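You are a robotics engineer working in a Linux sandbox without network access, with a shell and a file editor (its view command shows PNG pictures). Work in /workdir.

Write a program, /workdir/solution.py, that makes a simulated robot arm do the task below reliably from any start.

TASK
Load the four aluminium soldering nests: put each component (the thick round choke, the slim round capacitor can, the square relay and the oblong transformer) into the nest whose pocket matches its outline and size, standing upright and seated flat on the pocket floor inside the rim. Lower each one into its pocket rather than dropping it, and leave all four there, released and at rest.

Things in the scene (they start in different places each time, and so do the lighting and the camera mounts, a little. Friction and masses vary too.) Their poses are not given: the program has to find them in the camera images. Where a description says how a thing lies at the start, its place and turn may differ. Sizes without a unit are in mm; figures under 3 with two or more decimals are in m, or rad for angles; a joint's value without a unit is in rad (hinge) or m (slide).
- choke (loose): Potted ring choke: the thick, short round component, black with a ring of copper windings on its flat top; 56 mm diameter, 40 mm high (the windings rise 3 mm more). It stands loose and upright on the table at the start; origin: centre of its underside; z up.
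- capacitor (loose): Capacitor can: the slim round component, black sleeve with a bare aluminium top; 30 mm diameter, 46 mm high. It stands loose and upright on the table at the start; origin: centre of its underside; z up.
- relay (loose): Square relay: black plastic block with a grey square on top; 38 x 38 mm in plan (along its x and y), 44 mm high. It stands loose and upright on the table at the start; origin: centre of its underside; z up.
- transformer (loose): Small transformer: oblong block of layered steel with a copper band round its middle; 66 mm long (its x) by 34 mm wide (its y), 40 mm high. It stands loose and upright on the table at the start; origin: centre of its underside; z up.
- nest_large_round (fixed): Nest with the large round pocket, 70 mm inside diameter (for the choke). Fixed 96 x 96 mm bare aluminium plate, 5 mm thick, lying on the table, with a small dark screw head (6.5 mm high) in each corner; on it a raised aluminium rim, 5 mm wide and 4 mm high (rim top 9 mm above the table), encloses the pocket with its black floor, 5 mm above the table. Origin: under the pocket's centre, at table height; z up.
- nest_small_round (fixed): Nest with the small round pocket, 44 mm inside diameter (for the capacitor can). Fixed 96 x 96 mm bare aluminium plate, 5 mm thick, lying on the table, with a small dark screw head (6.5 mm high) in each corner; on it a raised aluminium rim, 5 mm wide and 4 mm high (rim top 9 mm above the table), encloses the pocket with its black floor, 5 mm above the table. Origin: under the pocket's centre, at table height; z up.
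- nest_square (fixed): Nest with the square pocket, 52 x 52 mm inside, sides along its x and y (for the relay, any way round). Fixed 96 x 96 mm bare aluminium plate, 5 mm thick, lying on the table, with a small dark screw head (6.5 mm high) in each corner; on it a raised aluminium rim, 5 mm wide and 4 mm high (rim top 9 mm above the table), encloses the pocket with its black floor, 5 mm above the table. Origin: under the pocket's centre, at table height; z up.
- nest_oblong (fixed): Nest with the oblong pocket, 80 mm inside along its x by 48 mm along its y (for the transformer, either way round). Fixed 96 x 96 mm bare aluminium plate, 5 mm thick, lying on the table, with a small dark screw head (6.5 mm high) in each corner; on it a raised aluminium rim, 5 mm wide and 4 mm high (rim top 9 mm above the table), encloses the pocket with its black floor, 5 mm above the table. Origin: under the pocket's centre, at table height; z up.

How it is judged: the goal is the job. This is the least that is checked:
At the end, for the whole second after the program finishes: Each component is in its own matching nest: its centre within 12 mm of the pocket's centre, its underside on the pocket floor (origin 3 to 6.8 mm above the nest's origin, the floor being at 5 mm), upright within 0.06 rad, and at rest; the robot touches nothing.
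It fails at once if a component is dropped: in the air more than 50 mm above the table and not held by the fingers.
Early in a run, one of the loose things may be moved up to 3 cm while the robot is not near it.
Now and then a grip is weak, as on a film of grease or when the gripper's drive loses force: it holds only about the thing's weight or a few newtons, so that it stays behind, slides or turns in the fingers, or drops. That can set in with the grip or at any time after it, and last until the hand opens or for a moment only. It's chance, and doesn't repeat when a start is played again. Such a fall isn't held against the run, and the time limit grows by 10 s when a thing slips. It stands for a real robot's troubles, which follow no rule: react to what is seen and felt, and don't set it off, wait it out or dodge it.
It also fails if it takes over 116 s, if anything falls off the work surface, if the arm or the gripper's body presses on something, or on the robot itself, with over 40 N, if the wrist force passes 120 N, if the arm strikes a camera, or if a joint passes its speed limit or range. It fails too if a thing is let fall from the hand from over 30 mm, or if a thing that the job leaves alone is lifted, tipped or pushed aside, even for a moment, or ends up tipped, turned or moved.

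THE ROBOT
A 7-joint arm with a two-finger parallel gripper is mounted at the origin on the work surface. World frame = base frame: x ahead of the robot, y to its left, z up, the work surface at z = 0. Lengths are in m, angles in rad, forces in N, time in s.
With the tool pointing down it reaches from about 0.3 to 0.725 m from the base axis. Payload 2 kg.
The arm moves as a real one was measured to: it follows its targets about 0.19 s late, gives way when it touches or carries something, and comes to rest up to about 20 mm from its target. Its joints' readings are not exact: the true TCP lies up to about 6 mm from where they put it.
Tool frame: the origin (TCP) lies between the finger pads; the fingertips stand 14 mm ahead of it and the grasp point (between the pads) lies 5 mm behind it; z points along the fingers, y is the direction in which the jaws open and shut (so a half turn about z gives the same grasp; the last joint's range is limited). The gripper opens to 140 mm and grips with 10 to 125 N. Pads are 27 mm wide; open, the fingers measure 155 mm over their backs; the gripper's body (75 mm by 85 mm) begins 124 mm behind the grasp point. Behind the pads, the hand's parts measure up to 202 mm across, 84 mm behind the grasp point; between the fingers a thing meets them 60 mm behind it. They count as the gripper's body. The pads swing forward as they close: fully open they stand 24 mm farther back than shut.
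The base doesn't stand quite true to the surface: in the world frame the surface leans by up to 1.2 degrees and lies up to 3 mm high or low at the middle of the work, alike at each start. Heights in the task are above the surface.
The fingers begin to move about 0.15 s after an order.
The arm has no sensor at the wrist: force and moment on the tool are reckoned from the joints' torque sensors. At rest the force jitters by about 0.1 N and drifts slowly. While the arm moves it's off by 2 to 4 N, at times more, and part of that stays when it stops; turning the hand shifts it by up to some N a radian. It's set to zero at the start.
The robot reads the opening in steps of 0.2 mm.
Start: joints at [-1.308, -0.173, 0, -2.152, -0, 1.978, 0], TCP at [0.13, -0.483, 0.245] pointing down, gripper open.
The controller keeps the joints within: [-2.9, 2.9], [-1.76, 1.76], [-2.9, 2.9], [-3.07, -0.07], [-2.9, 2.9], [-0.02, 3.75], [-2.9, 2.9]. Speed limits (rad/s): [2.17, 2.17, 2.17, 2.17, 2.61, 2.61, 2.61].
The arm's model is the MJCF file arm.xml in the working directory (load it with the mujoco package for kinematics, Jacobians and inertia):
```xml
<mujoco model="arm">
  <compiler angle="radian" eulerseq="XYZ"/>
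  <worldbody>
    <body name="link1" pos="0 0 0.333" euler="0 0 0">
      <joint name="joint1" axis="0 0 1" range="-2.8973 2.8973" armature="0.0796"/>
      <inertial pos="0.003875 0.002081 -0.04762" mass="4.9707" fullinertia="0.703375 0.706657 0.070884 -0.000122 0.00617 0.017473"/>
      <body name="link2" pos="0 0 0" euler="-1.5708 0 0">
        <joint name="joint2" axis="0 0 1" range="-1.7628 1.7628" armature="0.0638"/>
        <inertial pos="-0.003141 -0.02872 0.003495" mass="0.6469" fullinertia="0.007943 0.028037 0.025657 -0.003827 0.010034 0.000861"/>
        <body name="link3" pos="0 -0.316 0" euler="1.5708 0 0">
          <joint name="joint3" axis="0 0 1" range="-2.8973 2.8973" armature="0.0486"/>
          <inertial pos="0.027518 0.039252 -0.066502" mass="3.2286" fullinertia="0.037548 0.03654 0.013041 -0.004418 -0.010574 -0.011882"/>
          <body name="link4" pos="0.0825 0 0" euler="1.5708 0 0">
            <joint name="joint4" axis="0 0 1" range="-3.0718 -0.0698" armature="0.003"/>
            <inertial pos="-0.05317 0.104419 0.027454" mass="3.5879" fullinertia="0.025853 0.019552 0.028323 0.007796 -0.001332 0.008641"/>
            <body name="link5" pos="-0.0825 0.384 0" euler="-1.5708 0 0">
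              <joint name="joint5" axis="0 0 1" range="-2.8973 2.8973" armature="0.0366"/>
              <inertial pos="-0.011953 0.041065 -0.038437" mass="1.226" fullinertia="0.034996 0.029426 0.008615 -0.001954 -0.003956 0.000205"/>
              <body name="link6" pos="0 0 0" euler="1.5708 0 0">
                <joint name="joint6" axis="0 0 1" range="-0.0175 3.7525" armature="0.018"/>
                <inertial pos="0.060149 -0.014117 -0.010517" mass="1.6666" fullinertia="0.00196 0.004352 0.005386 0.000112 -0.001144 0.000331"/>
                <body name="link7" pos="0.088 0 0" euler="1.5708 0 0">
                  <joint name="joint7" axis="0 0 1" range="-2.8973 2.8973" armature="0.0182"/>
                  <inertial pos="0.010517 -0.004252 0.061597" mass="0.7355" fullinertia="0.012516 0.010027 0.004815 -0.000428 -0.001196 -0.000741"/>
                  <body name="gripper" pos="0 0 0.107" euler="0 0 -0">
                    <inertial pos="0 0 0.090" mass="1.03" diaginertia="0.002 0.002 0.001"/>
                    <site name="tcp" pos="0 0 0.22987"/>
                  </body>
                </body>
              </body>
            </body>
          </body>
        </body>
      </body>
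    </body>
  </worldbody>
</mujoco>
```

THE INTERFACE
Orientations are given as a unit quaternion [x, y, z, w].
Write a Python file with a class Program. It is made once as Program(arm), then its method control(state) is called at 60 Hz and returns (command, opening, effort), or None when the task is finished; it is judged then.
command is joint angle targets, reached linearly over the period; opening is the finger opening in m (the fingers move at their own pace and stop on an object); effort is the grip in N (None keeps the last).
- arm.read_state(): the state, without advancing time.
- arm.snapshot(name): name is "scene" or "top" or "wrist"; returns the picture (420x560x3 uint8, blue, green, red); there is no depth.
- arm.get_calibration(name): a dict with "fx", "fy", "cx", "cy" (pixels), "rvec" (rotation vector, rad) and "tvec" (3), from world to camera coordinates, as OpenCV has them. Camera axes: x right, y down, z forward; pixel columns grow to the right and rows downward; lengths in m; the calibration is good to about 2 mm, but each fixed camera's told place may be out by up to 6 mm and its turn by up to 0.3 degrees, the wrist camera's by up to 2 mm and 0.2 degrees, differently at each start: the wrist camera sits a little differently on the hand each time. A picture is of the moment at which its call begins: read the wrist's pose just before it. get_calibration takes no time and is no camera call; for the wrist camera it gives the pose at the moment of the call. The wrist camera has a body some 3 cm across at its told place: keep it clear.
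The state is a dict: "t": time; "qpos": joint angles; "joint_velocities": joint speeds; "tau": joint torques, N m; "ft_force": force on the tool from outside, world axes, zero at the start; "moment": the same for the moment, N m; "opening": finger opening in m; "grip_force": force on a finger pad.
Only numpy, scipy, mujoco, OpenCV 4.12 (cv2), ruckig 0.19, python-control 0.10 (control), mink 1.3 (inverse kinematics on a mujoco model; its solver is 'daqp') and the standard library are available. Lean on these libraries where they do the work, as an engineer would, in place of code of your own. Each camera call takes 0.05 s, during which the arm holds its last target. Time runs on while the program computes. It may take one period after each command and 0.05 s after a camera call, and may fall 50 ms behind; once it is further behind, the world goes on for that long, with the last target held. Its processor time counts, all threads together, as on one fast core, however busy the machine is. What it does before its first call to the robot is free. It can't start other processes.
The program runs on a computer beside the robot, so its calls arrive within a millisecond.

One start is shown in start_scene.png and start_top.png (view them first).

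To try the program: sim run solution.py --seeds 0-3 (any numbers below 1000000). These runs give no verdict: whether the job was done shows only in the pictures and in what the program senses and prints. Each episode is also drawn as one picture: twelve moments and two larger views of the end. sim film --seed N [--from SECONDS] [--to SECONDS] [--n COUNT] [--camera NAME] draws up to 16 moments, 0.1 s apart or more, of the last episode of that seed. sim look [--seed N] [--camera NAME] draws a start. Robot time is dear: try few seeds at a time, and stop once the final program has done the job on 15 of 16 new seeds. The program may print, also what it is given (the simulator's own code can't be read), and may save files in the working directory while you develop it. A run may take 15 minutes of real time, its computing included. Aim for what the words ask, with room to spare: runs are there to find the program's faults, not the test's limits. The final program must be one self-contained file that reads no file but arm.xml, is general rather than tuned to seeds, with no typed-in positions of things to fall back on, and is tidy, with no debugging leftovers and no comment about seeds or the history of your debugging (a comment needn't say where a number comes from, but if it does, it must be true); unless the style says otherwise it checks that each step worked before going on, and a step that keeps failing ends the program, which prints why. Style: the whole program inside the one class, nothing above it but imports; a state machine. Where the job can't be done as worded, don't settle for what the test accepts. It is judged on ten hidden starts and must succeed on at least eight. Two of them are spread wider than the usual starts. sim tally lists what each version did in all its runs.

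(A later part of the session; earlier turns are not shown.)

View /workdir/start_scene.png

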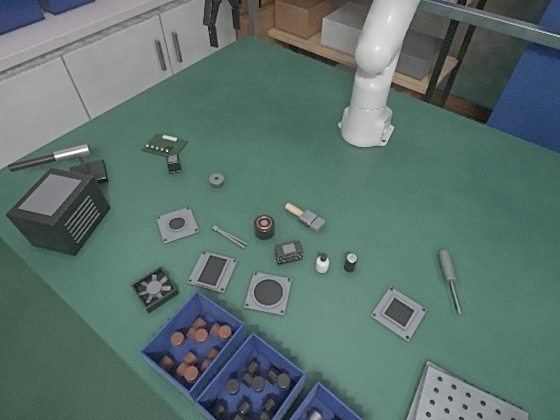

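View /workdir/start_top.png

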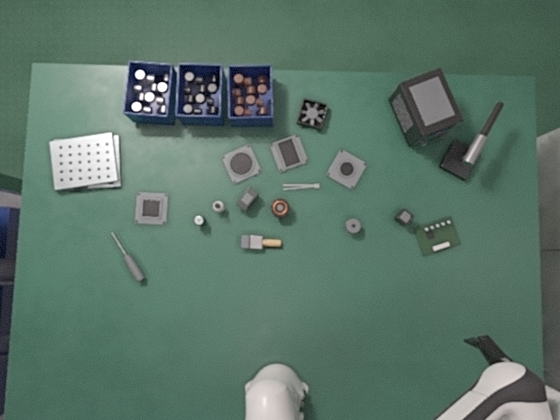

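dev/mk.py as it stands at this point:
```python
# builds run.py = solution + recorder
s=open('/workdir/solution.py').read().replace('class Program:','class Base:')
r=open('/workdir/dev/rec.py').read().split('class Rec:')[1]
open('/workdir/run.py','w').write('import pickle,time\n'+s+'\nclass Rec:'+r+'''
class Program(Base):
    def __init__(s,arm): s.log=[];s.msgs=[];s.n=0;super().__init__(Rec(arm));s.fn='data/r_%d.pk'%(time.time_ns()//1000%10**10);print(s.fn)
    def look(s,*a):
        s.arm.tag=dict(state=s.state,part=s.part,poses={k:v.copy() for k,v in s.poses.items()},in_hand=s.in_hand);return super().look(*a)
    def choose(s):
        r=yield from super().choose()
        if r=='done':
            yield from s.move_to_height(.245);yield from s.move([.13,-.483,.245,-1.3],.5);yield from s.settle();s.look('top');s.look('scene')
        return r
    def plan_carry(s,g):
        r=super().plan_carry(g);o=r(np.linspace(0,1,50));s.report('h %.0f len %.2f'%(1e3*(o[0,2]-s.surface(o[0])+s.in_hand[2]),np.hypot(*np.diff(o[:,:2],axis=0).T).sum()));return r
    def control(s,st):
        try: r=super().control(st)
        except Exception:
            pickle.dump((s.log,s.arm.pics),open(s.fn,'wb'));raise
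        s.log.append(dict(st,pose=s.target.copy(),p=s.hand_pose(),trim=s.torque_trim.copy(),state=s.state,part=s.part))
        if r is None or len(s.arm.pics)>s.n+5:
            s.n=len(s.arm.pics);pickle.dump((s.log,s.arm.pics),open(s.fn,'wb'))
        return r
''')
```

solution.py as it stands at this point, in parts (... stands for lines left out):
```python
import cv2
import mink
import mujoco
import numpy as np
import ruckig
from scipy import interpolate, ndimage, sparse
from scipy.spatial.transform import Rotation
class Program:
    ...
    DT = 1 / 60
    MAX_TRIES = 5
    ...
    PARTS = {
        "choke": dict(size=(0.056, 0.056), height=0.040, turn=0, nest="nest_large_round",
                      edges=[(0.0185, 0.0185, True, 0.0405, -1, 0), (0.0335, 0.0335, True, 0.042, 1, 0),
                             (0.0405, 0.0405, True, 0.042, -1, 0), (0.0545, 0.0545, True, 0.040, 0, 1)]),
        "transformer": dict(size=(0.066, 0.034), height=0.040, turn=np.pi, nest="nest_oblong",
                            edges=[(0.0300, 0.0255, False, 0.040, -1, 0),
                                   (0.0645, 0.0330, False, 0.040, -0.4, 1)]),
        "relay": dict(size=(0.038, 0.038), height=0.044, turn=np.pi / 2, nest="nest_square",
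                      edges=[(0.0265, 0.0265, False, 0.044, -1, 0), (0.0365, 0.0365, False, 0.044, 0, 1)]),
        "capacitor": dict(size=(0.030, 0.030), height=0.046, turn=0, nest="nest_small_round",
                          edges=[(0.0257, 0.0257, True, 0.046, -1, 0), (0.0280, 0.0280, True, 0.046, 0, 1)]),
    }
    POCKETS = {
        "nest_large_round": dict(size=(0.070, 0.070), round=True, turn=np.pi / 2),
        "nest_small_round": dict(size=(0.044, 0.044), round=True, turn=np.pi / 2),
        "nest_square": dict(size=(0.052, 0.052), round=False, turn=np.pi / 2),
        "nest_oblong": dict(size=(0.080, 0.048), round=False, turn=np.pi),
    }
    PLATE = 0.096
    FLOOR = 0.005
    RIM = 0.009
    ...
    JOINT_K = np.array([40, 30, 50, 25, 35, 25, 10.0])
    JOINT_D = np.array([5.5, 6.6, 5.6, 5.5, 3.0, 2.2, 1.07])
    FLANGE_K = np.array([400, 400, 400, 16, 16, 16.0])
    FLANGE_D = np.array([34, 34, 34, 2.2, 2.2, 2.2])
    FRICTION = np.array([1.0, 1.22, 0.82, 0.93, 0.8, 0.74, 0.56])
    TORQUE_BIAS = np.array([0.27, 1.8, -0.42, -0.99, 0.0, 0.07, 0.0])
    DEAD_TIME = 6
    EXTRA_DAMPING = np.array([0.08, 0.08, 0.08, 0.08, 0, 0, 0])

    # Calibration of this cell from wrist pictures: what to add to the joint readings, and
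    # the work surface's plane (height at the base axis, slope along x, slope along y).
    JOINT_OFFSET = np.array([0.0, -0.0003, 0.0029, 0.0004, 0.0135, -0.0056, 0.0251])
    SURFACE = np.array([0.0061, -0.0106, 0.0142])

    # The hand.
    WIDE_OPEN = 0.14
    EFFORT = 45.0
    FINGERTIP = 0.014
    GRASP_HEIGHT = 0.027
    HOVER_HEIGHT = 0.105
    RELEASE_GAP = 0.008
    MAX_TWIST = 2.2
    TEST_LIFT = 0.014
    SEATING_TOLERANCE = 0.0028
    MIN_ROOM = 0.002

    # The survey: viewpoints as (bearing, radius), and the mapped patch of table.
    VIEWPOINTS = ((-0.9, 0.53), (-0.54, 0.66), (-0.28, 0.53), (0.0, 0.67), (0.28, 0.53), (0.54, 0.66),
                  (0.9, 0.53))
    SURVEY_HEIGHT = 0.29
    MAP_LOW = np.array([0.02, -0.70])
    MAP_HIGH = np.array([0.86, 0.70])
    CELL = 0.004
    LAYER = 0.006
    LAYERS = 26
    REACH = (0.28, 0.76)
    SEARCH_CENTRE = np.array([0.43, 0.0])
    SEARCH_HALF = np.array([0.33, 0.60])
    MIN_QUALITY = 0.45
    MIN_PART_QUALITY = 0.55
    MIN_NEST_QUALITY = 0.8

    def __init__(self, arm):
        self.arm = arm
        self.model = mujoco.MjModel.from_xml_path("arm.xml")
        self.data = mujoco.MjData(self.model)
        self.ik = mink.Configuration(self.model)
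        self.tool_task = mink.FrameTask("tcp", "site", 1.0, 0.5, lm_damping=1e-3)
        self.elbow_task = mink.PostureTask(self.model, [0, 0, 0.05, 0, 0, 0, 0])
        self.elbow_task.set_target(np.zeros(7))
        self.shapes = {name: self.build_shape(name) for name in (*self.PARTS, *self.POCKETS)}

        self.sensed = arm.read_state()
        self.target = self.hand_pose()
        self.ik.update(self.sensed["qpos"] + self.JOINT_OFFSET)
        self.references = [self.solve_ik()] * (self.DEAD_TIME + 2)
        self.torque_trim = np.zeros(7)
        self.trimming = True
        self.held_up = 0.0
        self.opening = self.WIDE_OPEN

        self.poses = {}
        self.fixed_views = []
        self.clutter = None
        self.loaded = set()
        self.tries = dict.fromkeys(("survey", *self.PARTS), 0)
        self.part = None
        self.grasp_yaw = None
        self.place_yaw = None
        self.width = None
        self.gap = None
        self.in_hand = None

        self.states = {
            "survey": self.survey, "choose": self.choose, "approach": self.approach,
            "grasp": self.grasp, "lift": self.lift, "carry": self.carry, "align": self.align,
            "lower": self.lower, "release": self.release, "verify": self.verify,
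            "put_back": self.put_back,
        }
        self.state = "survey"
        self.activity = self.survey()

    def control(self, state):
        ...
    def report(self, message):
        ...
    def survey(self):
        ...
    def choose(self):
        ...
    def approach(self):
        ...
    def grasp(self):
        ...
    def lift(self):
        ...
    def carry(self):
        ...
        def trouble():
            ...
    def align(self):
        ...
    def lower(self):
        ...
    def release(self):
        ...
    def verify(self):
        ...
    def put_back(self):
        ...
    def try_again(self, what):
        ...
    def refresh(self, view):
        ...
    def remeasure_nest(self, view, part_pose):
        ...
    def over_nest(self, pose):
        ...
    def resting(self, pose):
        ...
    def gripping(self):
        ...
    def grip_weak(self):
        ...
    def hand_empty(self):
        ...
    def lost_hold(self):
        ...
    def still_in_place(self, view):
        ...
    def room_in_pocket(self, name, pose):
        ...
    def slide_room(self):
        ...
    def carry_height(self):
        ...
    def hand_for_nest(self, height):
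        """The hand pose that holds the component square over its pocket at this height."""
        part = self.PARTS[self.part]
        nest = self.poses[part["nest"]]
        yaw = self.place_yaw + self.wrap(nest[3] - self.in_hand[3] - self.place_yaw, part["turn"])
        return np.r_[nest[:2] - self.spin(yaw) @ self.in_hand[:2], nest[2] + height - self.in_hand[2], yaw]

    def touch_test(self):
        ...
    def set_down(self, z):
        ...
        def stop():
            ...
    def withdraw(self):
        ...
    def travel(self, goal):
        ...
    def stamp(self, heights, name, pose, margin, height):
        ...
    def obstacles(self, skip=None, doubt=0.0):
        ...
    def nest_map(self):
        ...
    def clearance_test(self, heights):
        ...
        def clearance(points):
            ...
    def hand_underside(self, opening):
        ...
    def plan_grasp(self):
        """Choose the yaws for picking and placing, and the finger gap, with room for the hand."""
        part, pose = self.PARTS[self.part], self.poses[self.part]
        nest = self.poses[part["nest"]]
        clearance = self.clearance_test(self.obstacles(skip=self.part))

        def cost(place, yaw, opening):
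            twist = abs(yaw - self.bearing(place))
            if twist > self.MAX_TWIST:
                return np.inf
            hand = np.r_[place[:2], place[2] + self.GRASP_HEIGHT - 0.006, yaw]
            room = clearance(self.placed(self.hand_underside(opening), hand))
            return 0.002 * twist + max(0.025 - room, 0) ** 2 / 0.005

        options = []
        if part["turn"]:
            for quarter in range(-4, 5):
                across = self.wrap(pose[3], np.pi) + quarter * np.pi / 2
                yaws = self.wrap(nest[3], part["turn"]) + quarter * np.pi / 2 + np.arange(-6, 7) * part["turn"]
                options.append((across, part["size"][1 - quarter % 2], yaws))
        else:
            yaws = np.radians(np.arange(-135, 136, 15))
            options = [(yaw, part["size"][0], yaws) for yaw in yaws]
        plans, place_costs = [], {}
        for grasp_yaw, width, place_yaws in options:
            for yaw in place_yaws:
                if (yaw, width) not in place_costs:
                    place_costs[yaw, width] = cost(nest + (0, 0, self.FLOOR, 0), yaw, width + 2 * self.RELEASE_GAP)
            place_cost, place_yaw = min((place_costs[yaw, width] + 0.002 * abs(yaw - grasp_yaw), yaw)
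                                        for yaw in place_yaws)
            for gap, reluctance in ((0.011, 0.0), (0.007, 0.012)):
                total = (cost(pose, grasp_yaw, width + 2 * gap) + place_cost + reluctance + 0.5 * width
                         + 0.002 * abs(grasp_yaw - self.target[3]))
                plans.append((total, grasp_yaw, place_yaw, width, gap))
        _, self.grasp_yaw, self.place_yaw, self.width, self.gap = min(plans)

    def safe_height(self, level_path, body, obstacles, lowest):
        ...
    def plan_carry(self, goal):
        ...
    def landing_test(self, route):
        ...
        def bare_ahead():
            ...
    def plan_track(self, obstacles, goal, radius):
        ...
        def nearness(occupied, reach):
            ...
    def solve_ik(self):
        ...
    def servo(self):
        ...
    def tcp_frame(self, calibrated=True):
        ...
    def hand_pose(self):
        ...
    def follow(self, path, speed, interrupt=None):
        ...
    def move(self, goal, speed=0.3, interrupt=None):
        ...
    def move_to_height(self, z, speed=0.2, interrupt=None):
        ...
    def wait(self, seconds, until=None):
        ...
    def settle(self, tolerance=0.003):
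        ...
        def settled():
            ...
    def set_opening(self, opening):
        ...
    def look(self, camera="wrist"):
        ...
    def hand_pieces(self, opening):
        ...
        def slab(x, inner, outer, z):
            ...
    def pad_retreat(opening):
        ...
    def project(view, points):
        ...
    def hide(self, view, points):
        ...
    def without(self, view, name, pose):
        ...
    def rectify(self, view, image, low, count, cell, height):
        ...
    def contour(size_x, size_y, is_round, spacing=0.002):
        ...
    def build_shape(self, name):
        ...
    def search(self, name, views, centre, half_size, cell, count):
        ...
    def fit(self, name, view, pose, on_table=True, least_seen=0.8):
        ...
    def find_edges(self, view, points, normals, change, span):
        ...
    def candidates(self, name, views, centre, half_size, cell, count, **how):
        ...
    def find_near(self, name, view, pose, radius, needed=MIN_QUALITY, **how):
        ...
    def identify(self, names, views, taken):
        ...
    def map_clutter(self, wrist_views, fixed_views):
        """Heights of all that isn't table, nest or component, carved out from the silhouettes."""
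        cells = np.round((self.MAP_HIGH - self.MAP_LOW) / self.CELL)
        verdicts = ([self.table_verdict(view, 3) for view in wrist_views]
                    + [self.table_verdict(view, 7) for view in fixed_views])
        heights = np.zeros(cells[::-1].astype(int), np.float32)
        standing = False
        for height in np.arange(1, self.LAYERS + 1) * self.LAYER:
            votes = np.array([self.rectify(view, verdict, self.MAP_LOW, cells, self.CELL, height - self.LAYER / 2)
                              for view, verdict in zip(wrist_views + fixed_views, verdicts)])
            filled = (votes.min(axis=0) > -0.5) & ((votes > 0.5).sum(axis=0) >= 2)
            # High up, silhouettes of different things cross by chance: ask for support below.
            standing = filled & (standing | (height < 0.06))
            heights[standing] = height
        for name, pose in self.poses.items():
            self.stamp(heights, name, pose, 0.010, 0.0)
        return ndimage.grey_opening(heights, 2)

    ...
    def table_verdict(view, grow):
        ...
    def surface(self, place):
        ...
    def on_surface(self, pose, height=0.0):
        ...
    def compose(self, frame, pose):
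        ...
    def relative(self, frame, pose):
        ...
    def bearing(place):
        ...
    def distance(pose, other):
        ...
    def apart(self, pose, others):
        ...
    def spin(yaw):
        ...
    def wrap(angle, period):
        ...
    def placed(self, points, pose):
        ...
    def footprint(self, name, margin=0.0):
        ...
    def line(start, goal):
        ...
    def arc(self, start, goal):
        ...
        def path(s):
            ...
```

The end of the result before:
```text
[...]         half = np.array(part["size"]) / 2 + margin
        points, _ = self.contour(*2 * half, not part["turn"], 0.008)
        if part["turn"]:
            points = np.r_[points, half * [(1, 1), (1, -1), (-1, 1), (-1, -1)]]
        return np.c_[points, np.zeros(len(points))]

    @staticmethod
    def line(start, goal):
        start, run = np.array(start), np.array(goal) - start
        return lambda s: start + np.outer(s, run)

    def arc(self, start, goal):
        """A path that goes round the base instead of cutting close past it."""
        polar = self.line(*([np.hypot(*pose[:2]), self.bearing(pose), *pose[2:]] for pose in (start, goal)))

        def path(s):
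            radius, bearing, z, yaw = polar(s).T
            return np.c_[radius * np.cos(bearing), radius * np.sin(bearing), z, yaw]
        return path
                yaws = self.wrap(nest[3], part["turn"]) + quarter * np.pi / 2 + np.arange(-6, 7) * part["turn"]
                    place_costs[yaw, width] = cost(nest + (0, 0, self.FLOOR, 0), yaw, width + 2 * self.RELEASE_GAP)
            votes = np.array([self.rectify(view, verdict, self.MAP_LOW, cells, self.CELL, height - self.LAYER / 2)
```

```bash
cd /workdir; python - <<'E'
exec(open('dev/ed.py').read())
between('    # The hand.','    def __init__','''    # The hand.
    WIDE_OPEN = 0.14
    EFFORT = 45.0
    FINGERTIP = 0.014            # ahead of the TCP
    GRASP_HEIGHT = 0.027         # of the TCP above the component's underside
    HOVER_HEIGHT = 0.105         # of the TCP above the table
    RELEASE_GAP = 0.008          # between each pad and the component after letting go
    MAX_TWIST = 2.2              # of the hand from the arm's bearing
    TEST_LIFT = 0.014
    SEATING_TOLERANCE = 0.0028   # on the touchdown height; the rim stands 4 mm above the floor
    MIN_ROOM = 0.002             # between a seated component and the rim

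    # The survey: viewpoints as (bearing, radius), and the window in which things are sought.
    VIEWPOINTS = ((-0.9, 0.53), (-0.54, 0.66), (-0.28, 0.53), (0.0, 0.67),
                  (0.28, 0.53), (0.54, 0.66), (0.9, 0.53))
    SURVEY_HEIGHT = 0.29
    SEARCH_CENTRE = np.array([0.43, 0.0])
    SEARCH_HALF = np.array([0.33, 0.60])
    REACH = (0.28, 0.76)

    # The share of its edges that a thing must show: where it is expected, and when sought.
    MIN_QUALITY = 0.45
    MIN_PART_QUALITY = 0.55
    MIN_NEST_QUALITY = 0.8

    # The height map of obstacles: corners, cell size, and the steps in height.
    MAP_LOW = np.array([0.02, -0.70])
    MAP_HIGH = np.array([0.86, 0.70])
    CELL = 0.004
    LAYER = 0.006
    LAYERS = 26

''')
rep('''                yaws = self.wrap(nest[3], part["turn"]) + quarter * np.pi / 2 + np.arange(-6, 7) * part["turn"]
''','''                square = self.wrap(nest[3], part["turn"]) + quarter * np.pi / 2
                yaws = square + np.arange(-6, 7) * part["turn"]
''')
rep('cost(nest + (0, 0, self.FLOOR, 0), yaw, width + 2 * self.RELEASE_GAP)','cost(pocket, yaw, width + 2 * self.RELEASE_GAP)')
rep('''        nest = self.poses[part["nest"]]
        clearance''','''        pocket = self.poses[part["nest"]] + (0, 0, self.FLOOR, 0)
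        clearance''')
rep('square = self.wrap(nest[3]','square = self.wrap(pocket[3]')
rep('''            votes = np.array([self.rectify(view, verdict, self.MAP_LOW, cells, self.CELL, height - self.LAYER / 2)
''','''            middle = height - self.LAYER / 2
            votes = np.array([self.rectify(view, verdict, self.MAP_LOW, cells, self.CELL, middle)
''')
save()
E
sed -n 335,640p solution.py
python dev/mk.py; cp run.py run_drop.py; cat >> run_drop.py <<'E'
Rec0=Program
class Program(Rec0):
    seen=None
    def control(s,st):
        if s.seen is None:s.seen={}
        if s.state=='carry':
            t=s.seen.setdefault(s.part,st['t']+1.0)
            if s.part=='capacitor' and s.tries[s.part]==1 and st['t']>t: st=dict(st,grip_force=10.)
        s.SEATING_TOLERANCE=-1 if s.part=='transformer' and s.tries[s.part]==1 else Base.SEATING_TOLERANCE
        return super().control(st)
E
sim run run_drop.py --seeds 8
```

```text
        seen = set()
        for name in self.PARTS:
            if name in self.loaded or self.distance(self.poses[name], view["hand"]) > 0.2:
                continue
            guess = self.resting(self.poses[name])
            radius = 0.075 if name == self.part and self.tries[name] > 1 else 0.042
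            pose = self.find_near(name, view, guess, radius, self.MIN_PART_QUALITY,
                                  on_table=not self.over_nest(guess))
            others = [self.poses[other] for other in self.PARTS if other != name]
            if pose is not None and self.apart(pose, others):
                self.poses[name] = pose
                seen.add(name)
        return self.part in seen

    def remeasure_nest(self, view, part_pose):
        """Refine the nest's pose on what the component and the fingers leave in sight of it."""
        nest = self.PARTS[self.part]["nest"]
        pose = self.find_near(nest, self.without(view, self.part, part_pose), self.poses[nest], 0.012,
                              needed=0.65, least_seen=0.25)
        if pose is None:
            self.report(f"no clear close view of {nest}; going by its last measurement")
        else:
            self.poses[nest] = pose

    def over_nest(self, pose):
        return any(np.abs(self.relative(self.poses[nest], pose)[:2]).max() < self.PLATE / 2
                   for nest in self.POCKETS)

    def resting(self, pose):
        """The pose brought down onto whatever is below it: a nest's plate or the table."""
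        return self.on_surface(pose, self.FLOOR * self.over_nest(pose))

    def gripping(self):
        return abs(self.sensed["opening"] - self.width) < 0.005

    def grip_weak(self):
        return self.sensed["grip_force"] < 0.7 * self.EFFORT

    def hand_empty(self):
        return self.sensed["opening"] < 0.010

    def lost_hold(self):
        """Whether the grip is gone; until then, keeps note of where the component is."""
        if self.gripping():
            self.poses[self.part] = self.on_surface(self.compose(self.hand_pose(), self.in_hand))
        return not self.gripping()

    def still_in_place(self, view):
        """Whether the component is still seen where it was gripped."""
        expected = self.compose(view["hand"], self.in_hand)
        held, share = self.fit(self.part, view, expected, on_table=False, least_seen=0.3)
        return self.gripping() and share >= self.MIN_QUALITY and self.distance(held, expected) < 0.0025

    def room_in_pocket(self, name, pose):
        """The least distance from the component's outline to the rim, negative if over it."""
        nest = self.PARTS[name]["nest"]
        pocket = self.POCKETS[nest]
        outline = self.placed(self.footprint(name), self.relative(self.poses[nest], pose))[:, :2]
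        if pocket["round"]:
            return pocket["size"][0] / 2 - np.linalg.norm(outline, axis=1).max()
        return (np.array(pocket["size"]) / 2 - np.abs(outline)).min()

    def slide_room(self):
        """How far the component can slide down before it leaves the pads."""
        return self.PARTS[self.part]["height"] - (self.GRASP_HEIGHT - self.FINGERTIP)

    def carry_height(self):
        """The least height of the underside at which a slid component still clears the rims."""
        return self.slide_room() + self.RIM + 0.004

    def hand_for_nest(self, height):
        """The hand pose that holds the component square over its pocket at this height."""
        part = self.PARTS[self.part]
        nest = self.poses[part["nest"]]
        yaw = self.place_yaw + self.wrap(nest[3] - self.in_hand[3] - self.place_yaw, part["turn"])
        return np.r_[nest[:2] - self.spin(yaw) @ self.in_hand[:2], nest[2] + height - self.in_hand[2], yaw]

    def touch_test(self):
        """A test for contact from below: the force has risen and the hand lags its target."""
        rest = self.sensed["ft_force"][2]
        return lambda: self.sensed["ft_force"][2] - rest > 3.0 and self.held_up > 0.003

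    def set_down(self, z):
        """Lower until the held component touches down, expected with the TCP at z."""
        touching = self.touch_test()

        def stop():
            return touching() or self.hand_empty()
        if (yield from self.move_to_height(min(z + 0.007, self.target[2]), 0.05, stop)):
            self.trimming = False
            yield from self.move_to_height(z - 0.007, 0.018, stop)
        yield from self.wait(0.15)

    def withdraw(self):
        """Ease off any pressure, open the fingers a little, and rise to hover height."""
        yield from self.move_to_height(max(self.hand_pose()[2] - 0.001, self.target[2]), 0.05)
        self.trimming = True
        if not self.hand_empty():
            yield from self.set_opening(max(self.width + 2 * self.RELEASE_GAP, self.sensed["opening"]))
        yield from self.move_to_height(max(self.surface(self.target) + self.HOVER_HEIGHT, self.target[2]))

    def travel(self, goal):
        """Take the empty hand to hover height over the goal, clear of everything."""
        level = self.arc(self.on_surface(self.target), self.on_surface(goal))
        body = self.hand_underside(self.WIDE_OPEN) - (0, 0, 0.015)
        height = self.safe_height(level, body, self.obstacles(), self.HOVER_HEIGHT)
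        yield from self.move_to_height(max(self.target[2], self.surface(self.target) + height))
        yield from self.follow(self.arc(self.target, self.on_surface(goal, height)), 0.35)
        yield from self.move(self.on_surface(goal, self.HOVER_HEIGHT))

    # ------------------------------------------------------------------ planning

    def stamp(self, heights, name, pose, margin, height):
        outline = (self.placed(self.footprint(name, margin), pose)[:, :2] - self.MAP_LOW) / self.CELL
        cv2.fillConvexPoly(heights, cv2.convexHull(np.round(outline).astype(np.int32)), height)

    def obstacles(self, skip=None, doubt=0.0):
        """Clutter and components as a height map; far, unloaded ones are widened by doubt."""
        heights = np.zeros_like(self.clutter)
        for name, part in self.PARTS.items():
            pose = self.poses[name]
            unsure = name not in self.loaded and self.distance(pose, self.target) > 0.15
            if name != skip:
                self.stamp(heights, name, pose, 0.002 + doubt * unsure, part["height"] + self.FLOOR)
        return np.maximum(heights, self.clutter)

    def nest_map(self):
        heights = np.zeros_like(self.clutter)
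        for nest in self.POCKETS:
            self.stamp(heights, nest, self.poses[nest], 0.0, self.RIM)
        return heights

    def clearance_test(self, heights):
        """A function giving the least level distance from any of the points to an obstacle."""
        distances = {}

        def clearance(points):
            cells = np.round((points[:, :2] - self.MAP_LOW) / self.CELL).astype(int)
            column, row = np.clip(cells, 0, np.array(heights.shape[::-1]) - 1).T
            layers = np.clip((points[:, 2] - self.surface(points)) // self.LAYER, 0, self.LAYERS).astype(int)
            least = np.inf
            for layer in np.unique(layers):
                if layer not in distances:
                    free = (heights < (layer + 0.5) * self.LAYER).astype(np.uint8)
                    distances[layer] = cv2.distanceTransform(free, cv2.DIST_L2, 5) * self.CELL
                least = min(least, distances[layer][row, column][layers == layer].min())
            return least
        return clearance

    def hand_underside(self, opening):
        """Points on the downward faces of pads, knuckles and links, relative to the TCP."""
        half, tip = opening / 2, self.pad_retreat(opening) - self.FINGERTIP
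        faces = ((0.014, half, half + 0.009, tip), (0.014, half, half + 0.016, tip + 0.035),
                 (0.018, half, half + 0.034, tip + 0.060), (0.038, 0.0, half + 0.045, 0.085))
        return np.array([(x, side * y, z) for width, inner, outer, z in faces for side in (-1, 1)
                         for x in (-width, 0, width) for y in np.linspace(inner, outer, 3)])

    def plan_grasp(self):
        """Choose the yaws for picking and placing, and the finger gap, with room for the hand."""
        part, pose = self.PARTS[self.part], self.poses[self.part]
        pocket = self.poses[part["nest"]] + (0, 0, self.FLOOR, 0)
        clearance = self.clearance_test(self.obstacles(skip=self.part))

        def cost(place, yaw, opening):
            twist = abs(yaw - self.bearing(place))
            if twist > self.MAX_TWIST:
                return np.inf
            hand = np.r_[place[:2], place[2] + self.GRASP_HEIGHT - 0.006, yaw]
            room = clearance(self.placed(self.hand_underside(opening), hand))
            return 0.002 * twist + max(0.025 - room, 0) ** 2 / 0.005

        options = []
        if part["turn"]:
            for quarter in range(-4, 5):
                across = self.wrap(pose[3], np.pi) + quarter * np.pi / 2
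                square = self.wrap(pocket[3], part["turn"]) + quarter * np.pi / 2
                yaws = square + np.arange(-6, 7) * part["turn"]
                options.append((across, part["size"][1 - quarter % 2], yaws))
        else:
            yaws = np.radians(np.arange(-135, 136, 15))
            options = [(yaw, part["size"][0], yaws) for yaw in yaws]
        plans, place_costs = [], {}
        for grasp_yaw, width, place_yaws in options:
            for yaw in place_yaws:
                if (yaw, width) not in place_costs:
                    place_costs[yaw, width] = cost(pocket, yaw, width + 2 * self.RELEASE_GAP)
            place_cost, place_yaw = min((place_costs[yaw, width] + 0.002 * abs(yaw - grasp_yaw), yaw)
                                        for yaw in place_yaws)
            for gap, reluctance in ((0.011, 0.0), (0.007, 0.012)):
                total = (cost(pose, grasp_yaw, width + 2 * gap) + place_cost + reluctance + 0.5 * width
                         + 0.002 * abs(grasp_yaw - self.target[3]))
                plans.append((total, grasp_yaw, place_yaw, width, gap))
        _, self.grasp_yaw, self.place_yaw, self.width, self.gap = min(plans)

    def safe_height(self, level_path, body, obstacles, lowest):
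        """The least height at which the body's points clear the obstacles all along a path."""
        swept = np.vstack([self.placed(body, pose) for pose in level_path(np.linspace(0, 1, 90))])
        clearance = self.clearance_test(obstacles)
        for height in np.arange(lowest, 0.2, self.LAYER):
            if clearance(swept + (0, 0, height)) > 0.010:
                break
        return height

    def plan_carry(self, goal):
        """A level path to above the goal that keeps the component clear even if it slides down."""
        obstacles = self.obstacles(skip=self.part, doubt=0.03)
        load = np.r_[self.placed(self.footprint(self.part), self.in_hand), [self.in_hand[:3]]]
        body = np.r_[load - (0, 0, self.slide_room()), self.hand_underside(self.width) - (0, 0, 0.008)]
        places = self.plan_track(obstacles, goal, np.hypot(*body[body[:, 2] < 0, :2].T).max())
        progress = np.linspace(0, 1, len(places))
        twists = [pose[3] - self.bearing(pose) for pose in (self.target, goal)]
        yaws = self.bearing(places) + np.interp(progress, (0, 1), twists)
        level = interpolate.CubicSpline(progress, np.c_[places, self.surface(places), yaws])
        height = self.safe_height(level, body, obstacles, self.carry_height() - self.in_hand[2])
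        return lambda s: level(s) + (0, 0, height, 0)

    def landing_test(self, route):
        """A test for room to set the component down anywhere within braking distance."""
        clearance = self.clearance_test(np.maximum(self.obstacles(skip=self.part), self.nest_map()))
        places = np.array([self.on_surface(pose) for pose in route(np.linspace(0, 1, 150))])
        needed = max(self.PARTS[self.part]["size"]) / 2 + 0.025

        def bare_ahead():
            distances = np.hypot(*(places - self.target)[:, :2].T)
            here = distances.argmin()
            return clearance(places[here:][distances[here:] < 0.055]) > needed
        return bare_ahead

    def plan_track(self, obstacles, goal, radius):
        """Evenly spaced points of a smooth track on which a fall would most likely hit nothing."""
        def nearness(occupied, reach):
            distance = cv2.distanceTransform((occupied == 0).astype(np.uint8), cv2.DIST_L2, 5) * self.CELL
            return np.clip((reach - distance[::2, ::2]) / 0.015, 0, 1)

        cost = 1 + 12 * nearness(obstacles, radius + 0.026) + 2 * nearness(self.nest_map(), radius + 0.005)
        index = np.arange(cost.size).reshape(cost.shape)
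        places = self.MAP_LOW + 2 * self.CELL * np.indices(cost.shape)[::-1].reshape(2, -1).T
        radii = np.hypot(*places.T)
        cost = cost.ravel() + 50 * ((radii < 0.33) | (radii > 0.71))
        pairs = ((index[:, :-1], index[:, 1:]), (index[:-1], index[1:]),
                 (index[:-1, :-1], index[1:, 1:]), (index[:-1, 1:], index[1:, :-1]))
        here, there = (np.concatenate([cells.ravel() for cells in side]) for side in zip(*pairs))
        weights = (cost[here] + cost[there]) * np.hypot(*(places[here] - places[there]).T)
        graph = sparse.csr_array((weights, (here, there)), shape=(cost.size, cost.size))
        node, last = (np.hypot(*(places - pose[:2]).T).argmin() for pose in (self.target, goal))
        _, onward = sparse.csgraph.dijkstra(graph, directed=False, indices=last, return_predecessors=True)
        track = [self.target[:2]]
        while node != last and onward[node] != last:
            node = onward[node]
            track.append(places[node])
        track = np.array(track + [goal[:2]])

        # Mirroring the track about its ends keeps them in place through the smoothing.
        padded = np.pad(track, ((12, 12), (0, 0)), "reflect", reflect_type="odd")
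        track = ndimage.gaussian_filter1d(padded, 2.5, axis=0)[12:-12]
        run = np.r_[0, np.cumsum(np.hypot(*np.diff(track, axis=0).T) + 1e-6)]
        return interpolate.CubicSpline(run, track)(np.linspace(0, run[-1], len(track)))

    # ------------------------------------------------------------------ motion

    def solve_ik(self):
        turn = mink.SO3.from_rpy_radians(np.pi, 0, self.target[3])
        self.tool_task.set_target(mink.SE3.from_rotation_and_translation(turn, self.target[:3]))
        for _ in range(2):
            step = mink.solve_ik(self.ik, [self.tool_task, self.elbow_task], self.DT, "daqp", 1e-6)
            self.ik.integrate_inplace(step, self.DT)
        return self.ik.q.copy()

    def servo(self):
        """Joint command for self.target: servo-model feed-forward plus joint feedback."""
        refs = self.references = self.references[1:] + [self.solve_ik()]
        speed = (refs[-1] - refs[-2]) / self.DT
        acceleration = np.clip((refs[-1] - 2 * refs[-2] + refs[-3]) / self.DT ** 2, -5, 5)
        error = refs[1] - self.sensed["qpos"] - self.JOINT_OFFSET
        speed_error = (refs[2] - refs[0]) / (2 * self.DT) - self.sensed["joint_velocities"]

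        self.data.qpos[:] = refs[-2]
        mujoco.mj_forward(self.model, self.data)
        jacobian, inertial = np.zeros((6, 7)), np.zeros(7)
        mujoco.mj_jacBody(self.model, self.data, jacobian[:3], jacobian[3:],
                          self.model.body("gripper").id)
        mujoco.mj_mulM(self.model, self.data, inertial, acceleration)
        stiffness = jacobian.T * self.FLANGE_K @ jacobian + np.diag(self.JOINT_K)
        damping = jacobian.T * self.FLANGE_D @ jacobian + np.diag(self.JOINT_D)

        self.held_up = -jacobian[2] @ error
        if self.trimming:
            self.torque_trim += 2.0 * self.DT * stiffness @ np.clip(error, -0.005, 0.005)
            self.torque_trim = np.clip(self.torque_trim, -4.0, 4.0)
        friction = 0.85 * self.FRICTION * np.tanh(speed / 0.01 + error / 0.008)
        torque = inertial + damping @ speed + friction + self.torque_trim - self.TORQUE_BIAS
        command = (refs[-2] + np.linalg.solve(stiffness, torque) + error
                   + self.EXTRA_DAMPING * speed_error)
        return np.clip(command - self.JOINT_OFFSET, *self.model.jnt_range.T)

    def tcp_frame(self, calibrated=True):
        self.data.qpos[:] = self.sensed["qpos"] + calibrated * self.JOINT_OFFSET
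        mujoco.mj_kinematics(self.model, self.data)
        site = self.data.site("tcp")
        return site.xpos.copy(), site.xmat.reshape(3, 3).copy()

    def hand_pose(self):
        position, rotation = self.tcp_frame()
        return np.r_[position, np.arctan2(rotation[1, 0], rotation[0, 0])]

    def follow(self, path, speed, interrupt=None):
seed 8: ran (86.19 s, 3.64 s of it while the program computed)
  peaks (forces smoothed over 0.04 s; joint_speed as a share of its limit): {'wrist_N': 7.97, 'joint_speed': 0.48}
  printed:
    data/r_4905873540.pk
    [ 16.0 s] carry: h 44 len 0.73
    [ 24.6 s] verify: the relay stands 5.6 mm clear of the rim of nest_square
    [ 29.3 s] carry: h 40 len 0.95
    [ 38.9 s] verify: the choke stands 5.7 mm clear of the rim of nest_large_round
    [ 44.4 s] carry: h 40 len 0.34
    [ 49.5 s] lower: the transformer slipped or caught the rim (hand 1.0 mm high)
    [ 54.7 s] carry: h 40 len 0.00
    [ 59.7 s] verify: the transformer stands 6.0 mm clear of the rim of nest_oblong
    [ 65.5 s] carry: h 46 len 0.30
    [ 67.0 s] carry: the grip on the capacitor weakened
    [ 75.1 s] carry: h 46 len 0.22
    [ 81.1 s] verify: the capacitor stands 6.1 mm clear of the rim of nest_small_round
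    [ 81.4 s] choose: all four components are seated
seed 8 drawn, picture: /workdir/pics/film_24_8.png
1 run
```

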